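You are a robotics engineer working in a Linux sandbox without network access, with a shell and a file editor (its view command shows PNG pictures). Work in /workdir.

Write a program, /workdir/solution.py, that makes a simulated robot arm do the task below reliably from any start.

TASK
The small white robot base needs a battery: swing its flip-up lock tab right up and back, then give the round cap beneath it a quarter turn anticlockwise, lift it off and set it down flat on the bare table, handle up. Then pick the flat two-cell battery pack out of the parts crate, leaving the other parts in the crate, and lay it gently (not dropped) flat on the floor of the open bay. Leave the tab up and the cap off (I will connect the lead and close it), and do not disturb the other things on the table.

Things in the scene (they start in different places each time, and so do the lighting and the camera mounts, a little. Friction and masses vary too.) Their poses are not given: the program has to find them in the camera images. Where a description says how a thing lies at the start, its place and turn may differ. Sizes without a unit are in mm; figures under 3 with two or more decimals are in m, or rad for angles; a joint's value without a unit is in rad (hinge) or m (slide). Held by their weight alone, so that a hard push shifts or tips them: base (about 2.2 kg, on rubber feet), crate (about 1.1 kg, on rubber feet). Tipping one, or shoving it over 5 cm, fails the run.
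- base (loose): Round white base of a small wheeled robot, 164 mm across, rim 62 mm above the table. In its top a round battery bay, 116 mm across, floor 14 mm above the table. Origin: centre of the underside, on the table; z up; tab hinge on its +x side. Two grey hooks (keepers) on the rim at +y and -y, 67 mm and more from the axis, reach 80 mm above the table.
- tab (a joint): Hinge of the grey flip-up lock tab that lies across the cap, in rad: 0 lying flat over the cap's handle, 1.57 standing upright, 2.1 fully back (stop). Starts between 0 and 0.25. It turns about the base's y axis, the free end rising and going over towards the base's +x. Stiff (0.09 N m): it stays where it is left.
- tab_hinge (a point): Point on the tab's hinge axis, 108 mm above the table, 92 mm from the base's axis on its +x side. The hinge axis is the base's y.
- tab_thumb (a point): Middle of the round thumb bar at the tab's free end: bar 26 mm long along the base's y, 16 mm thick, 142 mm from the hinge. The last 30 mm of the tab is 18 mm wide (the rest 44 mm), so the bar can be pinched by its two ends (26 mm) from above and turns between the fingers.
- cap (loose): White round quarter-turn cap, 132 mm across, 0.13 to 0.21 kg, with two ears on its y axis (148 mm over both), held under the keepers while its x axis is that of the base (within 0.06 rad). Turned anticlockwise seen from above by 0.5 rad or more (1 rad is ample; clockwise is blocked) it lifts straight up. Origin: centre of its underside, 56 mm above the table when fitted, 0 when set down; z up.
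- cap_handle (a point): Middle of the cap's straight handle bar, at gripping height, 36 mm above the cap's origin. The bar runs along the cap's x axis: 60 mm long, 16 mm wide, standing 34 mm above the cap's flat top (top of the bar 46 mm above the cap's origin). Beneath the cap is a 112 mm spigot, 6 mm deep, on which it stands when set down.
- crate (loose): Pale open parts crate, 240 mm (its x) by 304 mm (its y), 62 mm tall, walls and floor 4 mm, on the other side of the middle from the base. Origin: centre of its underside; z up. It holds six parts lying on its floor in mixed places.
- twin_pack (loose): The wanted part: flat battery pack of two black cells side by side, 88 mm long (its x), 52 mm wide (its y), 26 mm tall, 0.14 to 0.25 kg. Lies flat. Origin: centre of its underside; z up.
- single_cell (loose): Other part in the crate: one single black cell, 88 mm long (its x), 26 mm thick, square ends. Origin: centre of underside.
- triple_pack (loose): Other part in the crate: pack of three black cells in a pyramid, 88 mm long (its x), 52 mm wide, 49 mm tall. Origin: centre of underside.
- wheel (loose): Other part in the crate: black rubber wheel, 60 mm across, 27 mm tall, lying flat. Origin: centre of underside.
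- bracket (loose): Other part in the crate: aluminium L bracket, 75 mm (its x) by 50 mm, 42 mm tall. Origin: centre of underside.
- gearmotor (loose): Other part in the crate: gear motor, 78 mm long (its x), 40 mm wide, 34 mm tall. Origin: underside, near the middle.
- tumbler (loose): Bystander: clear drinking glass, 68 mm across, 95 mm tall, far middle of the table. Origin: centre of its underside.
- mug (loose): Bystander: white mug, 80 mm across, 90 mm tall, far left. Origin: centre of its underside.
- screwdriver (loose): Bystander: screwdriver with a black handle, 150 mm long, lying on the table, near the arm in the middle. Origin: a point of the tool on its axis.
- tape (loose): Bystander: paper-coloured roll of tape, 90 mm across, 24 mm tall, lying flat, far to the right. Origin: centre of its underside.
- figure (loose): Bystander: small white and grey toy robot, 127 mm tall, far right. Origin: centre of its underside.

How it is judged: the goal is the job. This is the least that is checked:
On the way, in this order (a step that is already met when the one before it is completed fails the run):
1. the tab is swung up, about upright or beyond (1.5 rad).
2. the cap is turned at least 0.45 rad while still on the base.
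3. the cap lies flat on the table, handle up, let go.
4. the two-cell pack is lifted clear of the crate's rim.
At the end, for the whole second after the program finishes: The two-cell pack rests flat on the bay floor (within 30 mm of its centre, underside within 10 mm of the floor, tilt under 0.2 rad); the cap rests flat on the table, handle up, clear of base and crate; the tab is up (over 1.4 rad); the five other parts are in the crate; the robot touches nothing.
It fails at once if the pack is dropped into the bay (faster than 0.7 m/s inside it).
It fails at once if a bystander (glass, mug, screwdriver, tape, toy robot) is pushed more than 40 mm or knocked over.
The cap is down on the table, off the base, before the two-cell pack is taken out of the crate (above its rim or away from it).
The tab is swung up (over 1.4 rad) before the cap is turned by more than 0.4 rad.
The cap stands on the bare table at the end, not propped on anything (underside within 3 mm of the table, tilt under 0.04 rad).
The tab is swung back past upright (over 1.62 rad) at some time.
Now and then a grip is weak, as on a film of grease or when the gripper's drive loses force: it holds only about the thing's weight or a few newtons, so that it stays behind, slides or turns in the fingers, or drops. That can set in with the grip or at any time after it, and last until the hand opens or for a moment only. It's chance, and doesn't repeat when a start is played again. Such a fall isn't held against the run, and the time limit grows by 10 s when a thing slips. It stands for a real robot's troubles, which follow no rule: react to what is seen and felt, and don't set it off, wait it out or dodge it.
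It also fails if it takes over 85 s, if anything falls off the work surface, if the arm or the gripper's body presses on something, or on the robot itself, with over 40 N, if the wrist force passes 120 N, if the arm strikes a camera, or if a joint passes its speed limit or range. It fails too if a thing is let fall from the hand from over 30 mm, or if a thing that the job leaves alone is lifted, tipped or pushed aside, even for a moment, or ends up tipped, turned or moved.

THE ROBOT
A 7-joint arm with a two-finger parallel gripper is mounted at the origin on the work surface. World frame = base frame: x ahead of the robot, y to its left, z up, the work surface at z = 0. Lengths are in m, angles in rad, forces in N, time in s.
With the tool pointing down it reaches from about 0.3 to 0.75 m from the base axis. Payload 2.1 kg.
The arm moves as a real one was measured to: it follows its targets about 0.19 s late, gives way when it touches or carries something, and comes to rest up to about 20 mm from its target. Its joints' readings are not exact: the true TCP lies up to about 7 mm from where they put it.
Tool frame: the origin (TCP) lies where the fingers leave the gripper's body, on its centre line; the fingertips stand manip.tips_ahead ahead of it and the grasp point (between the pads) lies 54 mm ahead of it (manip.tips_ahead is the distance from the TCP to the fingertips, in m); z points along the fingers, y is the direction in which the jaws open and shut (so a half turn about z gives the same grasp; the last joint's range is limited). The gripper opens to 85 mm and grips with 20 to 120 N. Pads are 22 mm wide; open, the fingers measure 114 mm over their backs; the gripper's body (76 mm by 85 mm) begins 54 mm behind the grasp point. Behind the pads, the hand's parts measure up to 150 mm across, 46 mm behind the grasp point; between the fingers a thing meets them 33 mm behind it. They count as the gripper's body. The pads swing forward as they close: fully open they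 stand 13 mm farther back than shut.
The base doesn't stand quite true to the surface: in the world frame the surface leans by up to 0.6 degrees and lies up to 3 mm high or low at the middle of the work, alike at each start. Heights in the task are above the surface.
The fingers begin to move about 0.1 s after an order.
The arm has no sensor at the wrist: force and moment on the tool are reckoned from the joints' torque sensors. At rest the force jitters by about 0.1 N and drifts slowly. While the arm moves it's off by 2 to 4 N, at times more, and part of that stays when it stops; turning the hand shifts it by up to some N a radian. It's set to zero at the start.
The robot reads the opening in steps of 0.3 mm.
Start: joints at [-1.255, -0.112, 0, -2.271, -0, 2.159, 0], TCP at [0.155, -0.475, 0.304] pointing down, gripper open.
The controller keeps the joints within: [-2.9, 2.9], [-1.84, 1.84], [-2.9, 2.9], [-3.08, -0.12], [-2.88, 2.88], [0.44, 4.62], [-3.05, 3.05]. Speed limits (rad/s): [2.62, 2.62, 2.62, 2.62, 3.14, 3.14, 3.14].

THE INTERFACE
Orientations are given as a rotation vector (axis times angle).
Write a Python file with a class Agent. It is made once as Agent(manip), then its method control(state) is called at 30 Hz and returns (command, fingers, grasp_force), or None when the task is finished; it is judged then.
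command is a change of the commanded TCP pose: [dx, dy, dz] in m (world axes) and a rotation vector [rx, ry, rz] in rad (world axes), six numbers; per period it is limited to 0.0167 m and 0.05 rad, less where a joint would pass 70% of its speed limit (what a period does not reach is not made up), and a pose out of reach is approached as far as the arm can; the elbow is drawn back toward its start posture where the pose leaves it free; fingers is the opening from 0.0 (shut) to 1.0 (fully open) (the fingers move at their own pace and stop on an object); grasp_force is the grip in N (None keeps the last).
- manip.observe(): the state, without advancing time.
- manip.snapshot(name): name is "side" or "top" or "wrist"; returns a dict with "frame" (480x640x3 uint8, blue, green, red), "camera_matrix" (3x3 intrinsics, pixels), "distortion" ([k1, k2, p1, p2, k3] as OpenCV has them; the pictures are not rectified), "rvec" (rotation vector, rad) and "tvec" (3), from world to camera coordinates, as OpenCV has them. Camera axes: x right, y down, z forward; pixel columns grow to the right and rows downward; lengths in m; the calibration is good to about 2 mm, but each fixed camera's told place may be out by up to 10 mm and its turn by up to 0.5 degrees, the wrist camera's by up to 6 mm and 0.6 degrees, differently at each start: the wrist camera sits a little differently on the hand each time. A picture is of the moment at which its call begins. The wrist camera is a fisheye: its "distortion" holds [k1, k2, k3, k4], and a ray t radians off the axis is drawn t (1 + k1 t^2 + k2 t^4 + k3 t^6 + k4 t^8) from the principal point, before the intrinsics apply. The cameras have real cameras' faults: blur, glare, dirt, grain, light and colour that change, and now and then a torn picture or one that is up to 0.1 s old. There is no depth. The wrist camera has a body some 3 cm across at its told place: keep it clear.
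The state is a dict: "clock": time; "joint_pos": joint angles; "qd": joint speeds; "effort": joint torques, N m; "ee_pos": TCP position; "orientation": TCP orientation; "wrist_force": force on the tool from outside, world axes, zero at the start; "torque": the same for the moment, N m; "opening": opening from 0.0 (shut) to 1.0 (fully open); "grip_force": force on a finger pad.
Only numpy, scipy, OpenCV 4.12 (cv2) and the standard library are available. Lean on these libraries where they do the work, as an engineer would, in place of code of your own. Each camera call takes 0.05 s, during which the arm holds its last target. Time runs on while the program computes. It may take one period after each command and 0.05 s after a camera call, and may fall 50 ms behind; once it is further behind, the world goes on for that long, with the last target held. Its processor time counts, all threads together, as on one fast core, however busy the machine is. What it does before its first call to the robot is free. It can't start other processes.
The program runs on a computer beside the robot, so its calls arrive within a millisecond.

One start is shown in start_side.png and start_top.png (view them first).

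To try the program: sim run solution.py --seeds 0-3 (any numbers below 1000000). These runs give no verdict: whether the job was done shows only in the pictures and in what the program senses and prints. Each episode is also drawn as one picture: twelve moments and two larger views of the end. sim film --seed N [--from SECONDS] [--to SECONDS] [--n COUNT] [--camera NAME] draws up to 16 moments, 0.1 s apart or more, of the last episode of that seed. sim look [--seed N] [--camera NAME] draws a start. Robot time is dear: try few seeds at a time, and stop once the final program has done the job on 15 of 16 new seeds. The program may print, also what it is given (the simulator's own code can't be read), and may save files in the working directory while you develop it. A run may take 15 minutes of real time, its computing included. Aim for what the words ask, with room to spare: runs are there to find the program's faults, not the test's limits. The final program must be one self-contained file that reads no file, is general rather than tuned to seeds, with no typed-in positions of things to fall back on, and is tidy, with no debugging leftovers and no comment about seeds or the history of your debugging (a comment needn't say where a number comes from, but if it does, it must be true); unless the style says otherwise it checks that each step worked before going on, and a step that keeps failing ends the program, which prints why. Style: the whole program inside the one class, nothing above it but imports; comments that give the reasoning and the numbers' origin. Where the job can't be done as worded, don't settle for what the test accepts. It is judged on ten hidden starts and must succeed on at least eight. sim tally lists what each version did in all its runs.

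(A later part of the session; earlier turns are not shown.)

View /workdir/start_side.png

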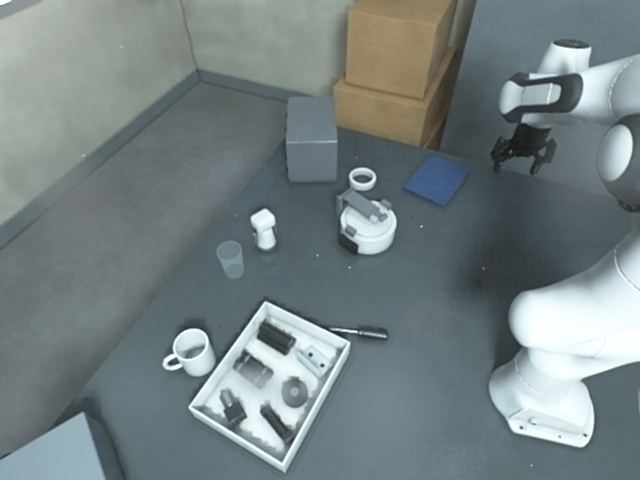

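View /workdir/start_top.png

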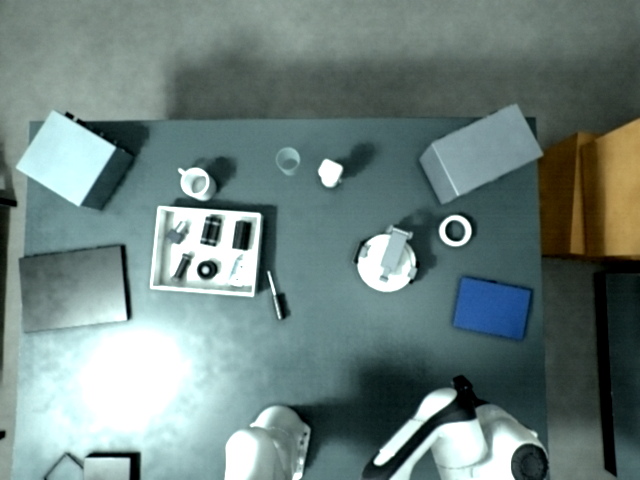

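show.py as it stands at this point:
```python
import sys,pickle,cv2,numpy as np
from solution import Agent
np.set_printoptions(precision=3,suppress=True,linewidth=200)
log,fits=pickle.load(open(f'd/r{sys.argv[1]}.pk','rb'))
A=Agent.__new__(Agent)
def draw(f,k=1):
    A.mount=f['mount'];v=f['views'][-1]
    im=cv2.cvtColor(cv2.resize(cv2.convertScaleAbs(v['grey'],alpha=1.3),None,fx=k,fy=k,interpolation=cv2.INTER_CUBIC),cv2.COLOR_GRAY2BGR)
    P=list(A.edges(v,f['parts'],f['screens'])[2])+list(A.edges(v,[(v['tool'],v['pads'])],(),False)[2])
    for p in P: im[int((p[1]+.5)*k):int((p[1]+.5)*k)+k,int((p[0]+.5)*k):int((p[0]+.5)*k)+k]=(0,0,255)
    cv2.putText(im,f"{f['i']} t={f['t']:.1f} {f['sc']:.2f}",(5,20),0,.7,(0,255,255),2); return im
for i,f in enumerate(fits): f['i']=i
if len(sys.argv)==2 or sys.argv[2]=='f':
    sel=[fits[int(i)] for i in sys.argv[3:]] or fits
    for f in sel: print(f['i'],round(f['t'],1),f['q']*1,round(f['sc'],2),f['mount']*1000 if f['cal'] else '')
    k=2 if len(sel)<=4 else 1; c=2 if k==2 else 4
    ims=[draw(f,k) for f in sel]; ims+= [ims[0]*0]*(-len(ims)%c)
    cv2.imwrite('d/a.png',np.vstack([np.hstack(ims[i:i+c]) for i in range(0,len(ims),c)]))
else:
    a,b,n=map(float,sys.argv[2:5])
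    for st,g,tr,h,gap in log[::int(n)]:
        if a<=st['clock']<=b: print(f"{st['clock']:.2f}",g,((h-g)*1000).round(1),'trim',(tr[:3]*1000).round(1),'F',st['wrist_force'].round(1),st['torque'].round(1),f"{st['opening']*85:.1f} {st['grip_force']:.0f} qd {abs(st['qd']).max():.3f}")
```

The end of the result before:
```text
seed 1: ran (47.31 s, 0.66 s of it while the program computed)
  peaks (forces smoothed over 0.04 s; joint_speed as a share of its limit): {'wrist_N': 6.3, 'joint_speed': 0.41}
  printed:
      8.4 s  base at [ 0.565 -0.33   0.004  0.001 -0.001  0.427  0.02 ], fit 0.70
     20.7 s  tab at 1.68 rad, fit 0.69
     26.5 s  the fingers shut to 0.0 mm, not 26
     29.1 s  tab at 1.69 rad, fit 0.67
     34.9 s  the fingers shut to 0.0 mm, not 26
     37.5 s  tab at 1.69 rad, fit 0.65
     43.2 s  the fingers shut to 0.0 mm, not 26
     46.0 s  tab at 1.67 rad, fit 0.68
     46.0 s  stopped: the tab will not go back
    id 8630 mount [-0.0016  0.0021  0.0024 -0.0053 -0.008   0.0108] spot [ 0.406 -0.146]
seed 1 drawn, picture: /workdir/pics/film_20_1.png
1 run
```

```bash
cd /workdir; python3 show.py 8630 f 1 2 3 4; python3 show.py 8630 8 27 5
```

View /workdir/d/a.png

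View /workdir/pics/film_20_1.png

```text
1 8.3 [ 0.565 -0.33   0.004  0.001 -0.001  0.427  0.02 ] 0.7 [-2.444  1.276  2.646 -8.148 -3.907 -0.28 ]
2 10.8 [ 0.565 -0.331  0.004 -0.002  0.001  0.439  0.02 ] 0.67 [-1.577  2.113  2.364 -5.276 -7.979 10.759]
3 20.6 [ 0.564 -0.331  0.004 -0.001  0.001  0.438  1.679] 0.69 
4 29.0 [ 0.564 -0.33   0.004  0.001  0.006  0.442  1.693] 0.67 
8.06 [ 0.587 -0.324  0.242  0.     0.     0.43 ] [ 1.4 -1.4 -1.3 -7.   2.  -1.2] trim [ 6.3 -2.1  3.6] F [1. 5. 1.] [ 0.1 -0.   0.4] 84.9 0 qd 0.051
8.22 [ 0.585 -0.325  0.242  0.    -0.     0.43 ] [ 3.9  0.  -0.7 -1.5 -0.1 -1.8] trim [ 5.7 -1.6  4.1] F [1.3 5.6 0.8] [ 0.2 -0.   0.4] 84.9 0 qd 0.040
8.61 [ 0.537 -0.344  0.224  0.002 -0.004  0.428] [51.8 18.6 16.2 -2.4  3.5  1.7] trim [ 5.6 -1.5  4.3] F [1.1 6.9 1.4] [ 0.2 -0.   0.5] 77.2 0 qd 0.094
8.78 [ 0.519 -0.351  0.218  0.003 -0.005  0.427] [50.9 11.7 11.5 -3.9  3.9  7.5] trim [ 5.6 -1.5  4.3] F [2.1 6.3 0.3] [ 0.2 -0.1  0.5] 54.0 0 qd 0.623
8.94 [ 0.519 -0.351  0.218  0.003 -0.005  0.427] [15.9 -9.  -4.   2.   8.5 -0. ] trim [-1.9  0.1  4.7] F [-0.5  3.8 -1.8] [-0.   0.3  0.4] 52.1 0 qd 0.351
9.11 [ 0.519 -0.351  0.218  0.003 -0.005  0.427] [  2.7 -10.6  -5.4   4.8   7.9  -3.7] trim [-4.6  4.9  7.1] F [-0.2  3.8  0.1] [0.1 0.1 0.3] 52.1 0 qd 0.213
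9.28 [ 0.519 -0.351  0.218  0.003 -0.005  0.427] [-0.8 -3.5 -0.8  3.1  3.8  0.5] trim [-4.8  7.5  8.3] F [-0.2  6.1 -1.7] [0.1 0.2 0.5] 52.1 0 qd 0.153
9.44 [ 0.519 -0.351  0.218  0.003 -0.005  0.427] [-2.3  2.   3.1  1.1  0.   5.5] trim [-4.1  7.5  7.5] F [1.  4.3 0.2] [0.1 0.1 0.3] 52.1 0 qd 0.082
9.61 [ 0.519 -0.351  0.218  0.003 -0.005  0.427] [-2.8  3.9  3.6  0.3 -1.7  7. ] trim [-3.   6.1  6. ] F [1.  5.6 0.9] [0.1 0.  0.4] 52.1 0 qd 0.022
9.78 [ 0.519 -0.351  0.218  0.003 -0.005  0.427] [-3.   4.1  2.8  0.5 -2.1  6.7] trim [-1.7  4.4  4.7] F [0.3 5.6 1.1] [ 0.1 -0.   0.5] 52.1 0 qd 0.004
9.94 [ 0.519 -0.351  0.218  0.003 -0.005  0.427] [-3.1  4.   2.8  0.5 -2.4  6.2] trim [-0.4  2.7  3.5] F [-0.1  5.3  0.7] [0.1 0.  0.4] 52.1 0 qd 0.005
10.11 [ 0.519 -0.351  0.218  0.003 -0.005  0.427] [-3.5  3.3  2.8  0.3 -2.4  4.7] trim [0.9 1.1 2.4] F [0.5 4.9 0.9] [0.1 0.  0.4] 52.1 0 qd 0.011
10.28 [ 0.519 -0.351  0.218  0.003 -0.005  0.427] [-4.1  2.4  2.7 -0.1 -2.2  3. ] trim [ 2.6 -0.   1.2] F [1.3 4.5 0.1] [0.1 0.1 0.4] 52.1 0 qd 0.008
10.44 [ 0.519 -0.351  0.218  0.003 -0.005  0.427] [-4.3  2.   1.7 -0.1 -1.8  2. ] trim [ 4.3 -0.9  0.3] F [1.5 5.1 1. ] [ 0.1 -0.   0.4] 52.1 0 qd 0.016
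10.61 [ 0.519 -0.351  0.218  0.003 -0.005  0.427] [-4.1  2.1 -0.1  0.2 -1.   2.2] trim [ 6.1 -1.7 -0. ] F [ 2.1  5.4 -0.6] [0.1 0.1 0.4] 52.1 0 qd 0.018
11.00 [ 0.519 -0.351  0.217  0.003 -0.005  0.427] [-1.9  1.3 -0.2 -0.7 -1.9  2.5] trim [ 7.4 -2.5  0.4] F [ 1.6  5.4 -0.4] [0.1 0.1 0.4] 52.1 0 qd 0.014
11.17 [ 0.519 -0.351  0.208  0.002 -0.005  0.43 ] [-1.8  1.1  8.6 -0.2 -2.4 -0.1] trim [ 8.1 -3.   0.8] F [1.7 5.2 0.2] [0.1 0.1 0.4] 52.1 0 qd 0.016
11.33 [ 0.519 -0.352  0.194  0.001 -0.004  0.434] [-1.6  0.9 18.6  1.1 -2.3 -3.7] trim [ 8.8 -3.4  0.5] F [1.1 5.3 1.2] [0.1 0.  0.4] 52.1 0 qd 0.086
11.50 [ 0.52  -0.352  0.181  0.001 -0.003  0.437] [-0.2  0.4 20.7  2.1 -3.3 -6.8] trim [ 8.9 -3.6 -1.1] F [1.1 5.2 0.9] [0.1 0.  0.4] 52.1 0 qd 0.165
11.67 [ 0.52  -0.352  0.174  0.    -0.003  0.439] [ 1.3 -0.1 11.6  4.1 -2.6 -8.3] trim [ 8.5 -3.6 -2.4] F [ 0.5  4.  -0.3] [0.1 0.1 0.3] 52.1 0 qd 0.183
11.83 [ 0.52  -0.352  0.173  0.    -0.003  0.439] [ 2.1 -0.3 -2.   6.  -0.3 -8.2] trim [ 7.7 -3.5 -2. ] F [0.8 3.6 0.7] [ 0.1 -0.   0.3] 52.1 0 qd 0.105
12.00 [ 0.52  -0.352  0.173  0.    -0.003  0.439] [ 2.1 -0.3 -6.2  6.4  1.1 -8.2] trim [ 6.8 -3.4  0.2] F [ 1.3  4.5 -0.1] [0.1 0.1 0.4] 52.1 0 qd 0.010
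12.17 [ 0.52  -0.352  0.173  0.    -0.003  0.439] [ 2.4 -0.6 -6.   5.  -0.1 -8.1] trim [ 5.9 -3.1  2.7] F [1.4 4.4 0.2] [0.1 0.  0.3] 52.1 0 qd 0.008
12.33 [ 0.52  -0.352  0.173  0.    -0.003  0.439] [ 2.6 -0.8 -5.6  4.  -0.6 -8. ] trim [ 4.8 -2.8  5.1] F [1.1 4.3 0.9] [ 0.1 -0.   0.4] 52.1 0 qd 0.008
12.50 [ 0.52  -0.352  0.173  0.    -0.003  0.439] [ 3.  -1.1 -4.   2.  -2.5 -7.6] trim [ 3.7 -2.4  7.1] F [0.4 5.5 1.3] [ 0.1 -0.   0.4] 52.1 0 qd 0.023
12.67 [ 0.52  -0.352  0.173  0.    -0.003  0.439] [ 3.4 -1.6 -1.4 -0.7 -5.5 -5.4] trim [ 2.3 -1.8  8.1] F [0.2 6.4 1.5] [ 0.2 -0.   0.5] 52.1 0 qd 0.024
12.83 [ 0.52  -0.352  0.173  0.    -0.003  0.439] [ 3.7 -2.1  0.5 -2.9 -7.7 -3.1] trim [ 0.8 -1.1  8.2] F [ 0.8  5.1 -0.1] [0.1 0.1 0.4] 52.1 0 qd 0.014
13.00 [ 0.52  -0.352  0.173  0.    -0.003  0.439] [ 3.7 -2.3  1.1 -3.7 -8.1 -1.3] trim [-0.7 -0.1  7.8] F [ 1.   4.9 -0.1] [0.1 0.1 0.4] 52.1 0 qd 0.008
13.17 [ 0.52  -0.352  0.173  0.    -0.003  0.439] [ 3.7 -2.3  1.  -4.1 -7.9 -0.3] trim [-2.2  0.8  7.4] F [0.7 5.1 0.1] [0.1 0.1 0.4] 52.1 0 qd 0.006
13.33 [ 0.52  -0.352  0.173  0.    -0.003  0.439] [ 3.2 -2.   0.5 -3.7 -6.6  0.1] trim [-3.7  1.8  7. ] F [1.3 5.5 0.2] [0.1 0.1 0.4] 52.1 0 qd 0.015
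13.50 [ 0.52  -0.352  0.173  0.    -0.003  0.439] [ 2.2 -1.4 -0.5 -2.6 -4.3  0.3] trim [-4.8  2.5  7.1] F [1.2 6.  1.3] [ 0.2 -0.   0.5] 52.1 0 qd 0.021
13.67 [ 0.52  -0.352  0.173  0.    -0.003  0.439] [ 1.2 -0.8 -0.9 -1.9 -2.6  0.3] trim [-5.5  2.9  7.4] F [1.6 5.4 0.1] [0.1 0.  0.4] 52.1 0 qd 0.020
13.83 [ 0.52  -0.352  0.173  0.    -0.003  0.439] [ 0.5 -0.4 -0.6 -1.9 -2.   0.3] trim [-5.5  2.9  7.5] F [ 1.6  5.9 -1. ] [0.1 0.1 0.5] 52.1 0 qd 0.014
14.00 [ 0.52  -0.352  0.173  0.    -0.003  0.439] [ 0.2 -0.2 -0.1 -2.2 -2.   0.3] trim [-5.5  2.9  7.5] F [ 1.1  6.  -1.1] [0.1 0.2 0.5] 28.9 0 qd 0.007
14.17 [ 0.52  -0.352  0.174  0.    -0.004  0.439] [ 0.   0.  -0.4 -2.4 -1.2  0.5] trim [-5.5  2.9  7.5] F [ 1.8  5.6 -1. ] [ 0.1 -0.2  0.4] 25.1 28 qd 0.003
14.33 [ 0.52  -0.352  0.177  0.002 -0.008  0.439] [ 0.2  0.1 -3.8 -4.7  3.5  0.5] trim [-5.5  2.9  7.5] F [ 1.8  5.4 -1.4] [ 0.  -0.2  0.4] 25.1 28 qd 0.001
14.50 [ 0.519 -0.352  0.184  0.007 -0.018  0.439] [ 0.4  0.1 -9.8 -9.8 12.2  0.5] trim [-5.5  2.9  7.5] F [ 0.3  6.5 -2.3] [0.3 0.2 0.4] 25.1 28 qd 0.019
14.67 [ 0.52  -0.352  0.194  0.013 -0.032  0.439] [ -0.   -0.  -16.8 -18.1  23.    1.2] trim [-5.5  2.9  7.5] F [ 0.7  6.4 -2.8] [0.4 0.4 0.3] 25.1 28 qd 0.053
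14.83 [ 0.521 -0.351  0.206  0.022 -0.049  0.439] [ -1.4  -0.5 -23.5 -25.   33.3   2.4] trim [-5.5  2.9  7.5] F [ 0.6  6.6 -3.5] [0.1 0.6 0.4] 25.1 28 qd 0.086
15.00 [ 0.524 -0.35   0.22   0.031 -0.07   0.439] [ -3.7  -1.6 -27.  -28.5  41.4   2.9] trim [-5.5  2.9  7.5] F [ 0.4  4.1 -3.6] [0.1 0.7 0.2] 25.1 28 qd 0.134
15.17 [ 0.529 -0.347  0.235  0.042 -0.093  0.439] [ -6.9  -2.9 -27.9 -32.2  44.9   2.3] trim [-5.5  2.9  7.5] F [ 1.3  5.2 -3.6] [0.1 0.4 0.3] 25.1 28 qd 0.155
15.33 [ 0.536 -0.344  0.25   0.054 -0.119  0.439] [-11.   -4.4 -28.3 -37.4  45.    1.2] trim [-5.5  2.9  7.5] F [ 1.8  3.4 -3.8] [-0.2  0.2  0.2] 25.1 27 qd 0.156
15.50 [ 0.545 -0.34   0.265  0.067 -0.146  0.439] [-15.6  -6.1 -28.1 -42.7  45.5   0.4] trim [-5.5  2.9  7.5] F [ 2.9  3.  -4.3] [-0.4  0.3  0.2] 25.1 27 qd 0.155
15.67 [ 0.557 -0.334  0.279  0.081 -0.174  0.439] [-20.2  -8.2 -26.4 -44.7  48.8  -0.4] trim [-5.5  2.9  7.5] F [ 1.1  3.7 -1.9] [-0.5  0.3  0.3] 25.1 27 qd 0.154
15.83 [ 0.57  -0.328  0.29   0.094 -0.203  0.439] [-24.6 -10.2 -23.4 -46.2  52.3  -1.2] trim [-5.5  2.9  7.5] F [-0.9  2.4 -2.6] [-0.6  0.8  0.2] 25.1 27 qd 0.150
16.00 [ 0.585 -0.321  0.299  0.108 -0.232  0.439] [-28.5 -12.  -19.3 -47.2  54.7  -1.7] trim [-5.5  2.9  7.5] F [-1.   1.9 -0.9] [-0.7  0.9  0.2] 25.1 27 qd 0.161
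16.17 [ 0.601 -0.313  0.305  0.121 -0.261  0.439] [-31.9 -12.8 -13.7 -49.   52.2  -0.7] trim [-5.5  2.9  7.5] F [ 1.6  2.2 -3.6] [-1.1  0.3  0.2] 25.1 27 qd 0.148
16.33 [ 0.617 -0.306  0.308  0.134 -0.288  0.439] [-34.9 -13.9  -8.1 -49.9  51.3   1.9] trim [-5.5  2.9  7.5] F [ 0.8 -0.5 -2.9] [-1.3  0.7  0. ] 25.1 27 qd 0.168
16.50 [ 0.632 -0.299  0.309  0.146 -0.314  0.439] [-37.2 -15.   -2.5 -48.2  52.2   4.2] trim [-5.5  2.9  7.5] F [-0.4  0.8 -1.5] [-1.3  0.9  0.1] 25.1 27 qd 0.175
16.67 [ 0.646 -0.292  0.307  0.157 -0.338  0.439] [-37.8 -15.3   3.5 -44.8  54.2   8.2] trim [-5.5  2.9  7.5] F [-2.  -0.5  0.7] [-1.4  0.7 -0. ] 25.1 26 qd 0.188
16.83 [ 0.659 -0.286  0.304  0.167 -0.359  0.44 ] [-36.9 -15.    8.9 -39.6  55.9  12. ] trim [-5.5  2.9  7.5] F [-1.3  0.9  2.2] [-1.4  0.7  0.1] 25.1 26 qd 0.172
17.00 [ 0.669 -0.281  0.299  0.176 -0.377  0.44 ] [-34.  -13.6  13.3 -35.8  51.1  14.3] trim [-5.5  2.9  7.5] F [-1.1  0.7  2.8] [-1.2  0.7  0.1] 25.1 26 qd 0.130
17.17 [ 0.677 -0.278  0.295  0.183 -0.392  0.44 ] [-29.8 -11.4  16.1 -33.   43.3  15.4] trim [-5.5  2.9  7.5] F [-0.2  1.7  5.3] [-1.1  0.4  0.1] 25.1 26 qd 0.120
17.33 [ 0.682 -0.275  0.292  0.188 -0.402  0.44 ] [-25.2  -9.2  17.2 -29.6  35.1  15.2] trim [-5.5  2.9  7.5] F [-0.1  1.3  3.9] [-1.   0.4  0.1] 25.1 26 qd 0.105
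17.50 [ 0.685 -0.274  0.29   0.19  -0.408  0.44 ] [-20.7  -7.   16.8 -25.7  27.1  14.4] trim [-5.5  2.9  7.5] F [0.3 0.7 4.7] [-0.9  0.3 -0. ] 25.1 26 qd 0.080
17.67 [ 0.686 -0.273  0.29   0.191 -0.409  0.44 ] [-16.4  -5.   15.3 -21.6  19.9  13.8] trim [-5.5  2.9  7.5] F [-0.3  2.   5.4] [-0.8  0.2  0.1] 25.1 26 qd 0.046
17.83 [ 0.686 -0.273  0.29   0.191 -0.409  0.44 ] [-14.5  -4.2  14.6 -19.4  17.4  13.9] trim [-5.5  2.9  7.5] F [0.  3.6 6.5] [-0.8  0.1  0.2] 25.1 26 qd 0.012
18.00 [ 0.686 -0.273  0.29   0.191 -0.409  0.44 ] [-14.3  -4.1  14.5 -19.   17.2  13.8] trim [-5.5  2.9  7.5] F [-0.1  3.3  6.4] [-0.8  0.1  0.2] 25.1 25 qd 0.002
18.17 [ 0.672 -0.278  0.304  0.172 -0.392  0.453] [ 0.  -0.1  0.1 -0.1 -0.2 -0. ] trim [-5.5  2.9  7.5] F [-1.3  5.6  1.6] [-0.2  0.5  0.5] 28.6 0 qd 0.019
18.33 [ 0.672 -0.278  0.304  0.172 -0.392  0.453] [ 0.1  0.1  0.5 -0.3 -0.6  0.2] trim [-5.5  2.9  7.5] F [-0.7  4.3  1.8] [-0.2  0.4  0.4] 51.4 0 qd 0.003
18.50 [ 0.672 -0.278  0.304  0.172 -0.392  0.453] [ 0.1  0.1  0.8 -0.5 -0.9  0.3] trim [-5.5  2.9  7.5] F [-1.1  4.7  1.8] [-0.2  0.4  0.4] 52.1 0 qd 0.001
18.67 [ 0.665 -0.28   0.319  0.172 -0.392  0.453] [  6.4   2.8 -14.1  -0.6  -1.    0.3] trim [-5.6  2.9  7.1] F [-0.6  4.4  1.3] [-0.2  0.5  0.4] 52.1 0 qd 0.004
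18.83 [ 0.655 -0.285  0.343  0.172 -0.392  0.453] [ 15.6   6.9 -32.9  -2.3  -4.    1.5] trim [-5.6  2.9  7.1] F [-0.   4.2  0.6] [-0.2  0.5  0.3] 52.1 0 qd 0.133
19.00 [ 0.651 -0.287  0.35   0.163 -0.373  0.453] [ 11.4   5.4 -18.5   5.7 -22.4   3.3] trim [-6.6  2.4  8.5] F [-0.2  5.2  0.2] [-0.3  0.6  0.5] 52.1 0 qd 0.274
19.17 [ 0.642 -0.292  0.349  0.094 -0.215  0.447] [  10.     7.2    2.2   70.3 -169.1   15.5] trim [-7.   2.2  9.1] F [-0.6  4.2  2.9] [-0.2  0.3  0.4] 64.9 0 qd 0.402
19.33 [ 0.631 -0.299  0.349  0.016 -0.04   0.441] [   1.7    9.9    4.4  106.1 -220.9   38.9] trim [-7.   2.2  9.1] F [0.8 4.4 0.6] [-0.2  0.4  0.4] 84.9 0 qd 0.992
19.50 [ 0.629 -0.3    0.349 -0.002  0.001  0.439] [-12.1   9.7   7.   53.4 -94.6  39.8] trim [-7.   2.2  9.1] F [-0.4  5.6  1.2] [0.  0.2 0.5] 84.9 0 qd 0.842
19.67 [ 0.629 -0.3    0.349 -0.002  0.001  0.439] [-11.9   9.2   8.3  13.6 -25.3  35.9] trim [-1.3 -1.5  5.7] F [-0.   6.3  0.3] [0.1 0.1 0.5] 84.9 0 qd 0.255
19.83 [ 0.629 -0.3    0.349 -0.002  0.001  0.439] [-7.7  4.6  4.1  2.  -6.2 24.3] trim [ 2.7 -4.3  3.2] F [ 0.6  5.  -0.2] [0.1 0.1 0.4] 84.9 0 qd 0.237
20.00 [ 0.629 -0.3    0.349 -0.002  0.001  0.439] [-3.3 -1.  -0.7 -0.8  2.5 11.2] trim [ 4.8 -4.7  2.7] F [ 1.   5.5 -0.8] [0.1 0.1 0.4] 84.9 0 qd 0.191
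20.17 [ 0.629 -0.3    0.349 -0.002  0.001  0.439] [ 0.5 -3.5 -3.  -1.4  4.7  2.7] trim [ 5.2 -3.6  3.7] F [ 0.7  5.6 -0.3] [0.1 0.1 0.5] 84.9 0 qd 0.106
20.33 [ 0.629 -0.3    0.349 -0.002  0.001  0.439] [ 2.7 -3.1 -2.3 -2.8  4.  -0.7] trim [ 4.3 -2.1  4.8] F [ 0.6  5.6 -1.6] [0.1 0.2 0.5] 84.9 0 qd 0.027
20.70 [ 0.629 -0.3    0.349  0.008 -0.02   0.439] [  3.9  -1.8  -1.  -15.   24.1  -0.9] trim [ 2.9 -1.2  5.4] F [1.3 4.  0.6] [0.1 0.  0.3] 84.9 0 qd 0.003
20.87 [ 0.628 -0.3    0.349  0.086 -0.185  0.439] [  4.7  -1.5  -1.  -89.8 186.6  -2.4] trim [ 2.6 -1.   5.5] F [ 0.6  4.5 -1.5] [0.1 0.3 0.4] 73.0 0 qd 0.196
21.03 [ 0.628 -0.301  0.349  0.153 -0.328  0.438] [  17.    -0.9   -0.4 -106.4  215.   -16.8] trim [ 2.6 -1.   5.5] F [-0.   5.8 -0.4] [0.  0.2 0.5] 52.1 0 qd 1.018
21.20 [ 0.628 -0.301  0.349  0.155 -0.333  0.438] [ 17.2  -7.5  -0.8 -40.4  76.5 -21.5] trim [-0.4  0.1  5.6] F [ 0.7  4.8 -0.6] [-0.2  0.4  0.4] 52.1 0 qd 0.573
21.37 [ 0.628 -0.301  0.349  0.155 -0.333  0.438] [  6.7 -11.3  -0.7 -18.8  36.3 -26.5] trim [-4.7  4.6  6. ] F [-0.6  4.   1.1] [-0.2  0.4  0.4] 52.1 0 qd 0.316
21.53 [ 0.628 -0.301  0.349  0.155 -0.333  0.438] [  2.4  -3.8   1.   -5.8  15.  -17.6] trim [-6.3  7.7  5.9] F [1.3 4.9 1.4] [-0.2  0.4  0.4] 52.1 0 qd 0.252
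21.70 [ 0.628 -0.301  0.349  0.155 -0.333  0.438] [-0.   3.6  1.6  0.9  4.2 -7. ] trim [-6.7  7.2  5.3] F [-1.3  4.8  0.8] [-0.2  0.4  0.4] 52.1 0 qd 0.151
21.87 [ 0.628 -0.301  0.349  0.155 -0.333  0.438] [-2.2  5.5  1.   2.3  0.5 -1.1] trim [-6.1  5.1  4.7] F [-0.1  5.4  1.4] [-0.2  0.4  0.5] 52.1 0 qd 0.052
22.03 [ 0.628 -0.301  0.349  0.155 -0.333  0.438] [-3.6  3.6  0.2  1.6 -0.2  0.6] trim [-4.9  3.2  4.5] F [ 0.   4.7 -0.2] [-0.2  0.5  0.4] 52.1 0 qd 0.023
22.20 [ 0.628 -0.301  0.349  0.155 -0.333  0.438] [-4.3  2.   0.2  0.7 -0.6  0.3] trim [-3.2  2.1  4.4] F [-0.2  4.3  0.7] [-0.2  0.5  0.4] 52.1 0 qd 0.007
22.37 [ 0.628 -0.301  0.349  0.155 -0.333  0.438] [-4.4  1.8  0.2  0.5 -0.8 -0. ] trim [-1.3  1.4  4.4] F [0.2 4.7 1.3] [-0.2  0.4  0.4] 52.1 0 qd 0.001
22.53 [ 0.628 -0.301  0.349  0.155 -0.333  0.438] [-4.3  1.9  0.2  0.6 -0.9  0.2] trim [0.5 0.6 4.3] F [-0.1  4.8  1.4] [-0.2  0.4  0.4] 52.1 0 qd 0.003
22.70 [ 0.628 -0.301  0.349  0.155 -0.333  0.438] [-4.2  2.1  0.2  0.7 -0.9  0.5] trim [ 2.3 -0.2  4.2] F [-0.2  5.   1.4] [-0.2  0.4  0.4] 52.1 0 qd 0.002
22.87 [ 0.628 -0.301  0.349  0.155 -0.333  0.438] [-4.1  2.3  0.3  0.9 -1.   0.7] trim [ 4.  -1.1  4.1] F [0.4 5.1 1.6] [-0.2  0.4  0.4] 52.1 0 qd 0.001
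23.03 [ 0.628 -0.301  0.349  0.155 -0.333  0.438] [-4.1  2.3  0.3  0.9 -1.   0.9] trim [ 5.7 -2.1  4. ] F [-0.1  5.5  1.8] [-0.2  0.4  0.5] 52.1 0 qd 0.002
23.20 [ 0.629 -0.3    0.346  0.155 -0.333  0.438] [-4.6  1.5  4.   0.6 -2.1  1.1] trim [ 7.3 -3.   3.8] F [0.5 5.9 1.6] [-0.2  0.4  0.5] 52.1 0 qd 0.029
23.37 [ 0.633 -0.298  0.335  0.155 -0.333  0.438] [-6.8 -0.6 13.7  1.1 -2.8  1.5] trim [ 8.5 -3.7  3.4] F [-0.3  4.2  1.6] [-0.2  0.4  0.4] 52.1 0 qd 0.058
23.53 [ 0.637 -0.296  0.321  0.155 -0.333  0.438] [-7.9 -2.5 19.5  1.8 -3.5  1.1] trim [ 9.4 -4.   2.2] F [0.3 5.5 0.9] [-0.2  0.5  0.5] 52.1 0 qd 0.127
23.70 [ 0.641 -0.294  0.31   0.155 -0.333  0.438] [-6.2 -3.2 16.2  3.7 -3.5 -0. ] trim [10.2 -3.8  0.9] F [0.9 5.1 1.5] [-0.2  0.4  0.4] 52.1 0 qd 0.169
23.87 [ 0.642 -0.294  0.307  0.155 -0.333  0.438] [-2.1 -2.4  4.2  5.8 -2.2 -1.3] trim [10.5 -3.2  0.6] F [-0.9  4.9  0.2] [-0.2  0.5  0.4] 52.1 0 qd 0.138
24.03 [ 0.642 -0.294  0.307  0.155 -0.333  0.438] [ 1.1 -0.9 -4.7  7.3 -0.7 -1. ] trim [10.3 -2.7  2. ] F [-0.1  4.7 -0.3] [-0.2  0.5  0.4] 52.1 0 qd 0.047
24.20 [ 0.642 -0.294  0.307  0.155 -0.333  0.438] [ 2.4 -0.6 -4.3  6.8 -2.6  0.3] trim [ 9.5 -2.4  4.1] F [-0.4  5.   0.8] [-0.2  0.4  0.4] 52.1 0 qd 0.034
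24.37 [ 0.642 -0.294  0.307  0.155 -0.333  0.438] [ 3.6 -1.3 -1.9  4.6 -6.6  1. ] trim [ 8.2 -2.   5.2] F [-0.8  5.6  0.5] [-0.2  0.5  0.5] 52.1 0 qd 0.019
24.53 [ 0.642 -0.294  0.307  0.155 -0.333  0.438] [ 3.8 -1.7 -1.3  2.7 -6.7  2.4] trim [ 6.6 -1.3  5.8] F [-0.6  5.4  0.5] [-0.2  0.5  0.5] 52.1 0 qd 0.016
24.70 [ 0.642 -0.294  0.307  0.155 -0.333  0.438] [ 3.6 -1.9 -1.4  1.1 -5.5  3.9] trim [ 5.1 -0.6  6.4] F [-0.2  5.8  0.7] [-0.2  0.5  0.5] 52.1 0 qd 0.013
24.87 [ 0.642 -0.294  0.307  0.155 -0.333  0.438] [ 3.5 -2.  -1.5  0.1 -4.7  4.9] trim [3.6 0.2 7. ] F [-0.2  5.   1. ] [-0.2  0.4  0.4] 52.1 0 qd 0.007
25.03 [ 0.642 -0.294  0.307  0.155 -0.333  0.438] [ 3.5 -2.  -1.2 -0.6 -4.6  5.5] trim [2.2 1.  7.5] F [0.3 4.9 0.7] [-0.2  0.5  0.4] 52.1 0 qd 0.003
25.20 [ 0.642 -0.294  0.307  0.155 -0.333  0.438] [ 3.6 -2.  -0.3 -1.4 -5.6  6. ] trim [0.7 1.9 7.8] F [0.1 5.5 1.9] [-0.2  0.4  0.5] 52.1 0 qd 0.009
25.37 [ 0.642 -0.294  0.307  0.155 -0.333  0.438] [ 3.6 -2.   0.8 -2.2 -6.8  6.3] trim [-0.8  2.7  7.7] F [0.1 5.6 0.3] [-0.2  0.5  0.5] 52.1 0 qd 0.007
25.53 [ 0.642 -0.294  0.307  0.155 -0.333  0.438] [ 3.6 -2.   1.4 -2.7 -7.5  6.4] trim [-2.3  3.5  7.2] F [0.2 5.3 0.6] [-0.2  0.5  0.5] 52.1 0 qd 0.002
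25.70 [ 0.642 -0.294  0.307  0.155 -0.333  0.438] [ 3.4 -1.9  1.3 -2.5 -7.2  6.4] trim [-3.8  4.3  6.6] F [1.1 6.1 0.7] [-0.2  0.5  0.5] 52.1 0 qd 0.012
25.87 [ 0.642 -0.294  0.307  0.155 -0.333  0.438] [ 2.5 -1.3  0.5 -1.7 -5.2  5.8] trim [-4.8  4.9  6.3] F [-0.2  5.7  0.5] [-0.2  0.5  0.5] 52.1 0 qd 0.028
26.03 [ 0.642 -0.294  0.307  0.155 -0.333  0.438] [ 1.5 -0.7  0.  -1.1 -3.3  4.1] trim [-4.8  4.9  6.3] F [0.8 3.9 0.6] [-0.2  0.5  0.3] 43.7 0 qd 0.022
26.20 [ 0.642 -0.294  0.307  0.155 -0.333  0.438] [ 1.  -0.4  0.1 -1.  -2.8  3.6] trim [-4.8  4.9  6.3] F [-0.2  4.6  0.1] [-0.2  0.5  0.4] 19.0 0 qd 0.007
26.37 [ 0.642 -0.294  0.307  0.155 -0.333  0.438] [ 0.9 -0.3  0.2 -1.  -2.7  3.4] trim [-4.8  4.9  6.3] F [0.3 4.5 0.1] [-0.2  0.5  0.4] 0.0 0 qd 0.002
26.53 [ 0.642 -0.294  0.307  0.155 -0.333  0.438] [ 0.9 -0.3  0.1 -1.  -2.6  3.4] trim [-4.8  4.9  6.3] F [ 0.1  4.1 -0.1] [-0.2  0.5  0.4] 0.0 0 qd 0.001
26.70 [ 0.642 -0.294  0.307  0.155 -0.333  0.438] [ 0.9 -0.3  0.1 -1.  -2.6  3.4] trim [-4.8  4.9  6.3] F [0.2 4.2 0.1] [-0.2  0.5  0.4] 18.3 0 qd 0.001
26.87 [ 0.642 -0.294  0.307  0.155 -0.333  0.438] [ 0.9 -0.3  0.1 -1.  -2.6  3.4] trim [-4.8  4.9  6.3] F [0.3 4.  0.2] [-0.2  0.5  0.3] 43.1 0 qd 0.001
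```

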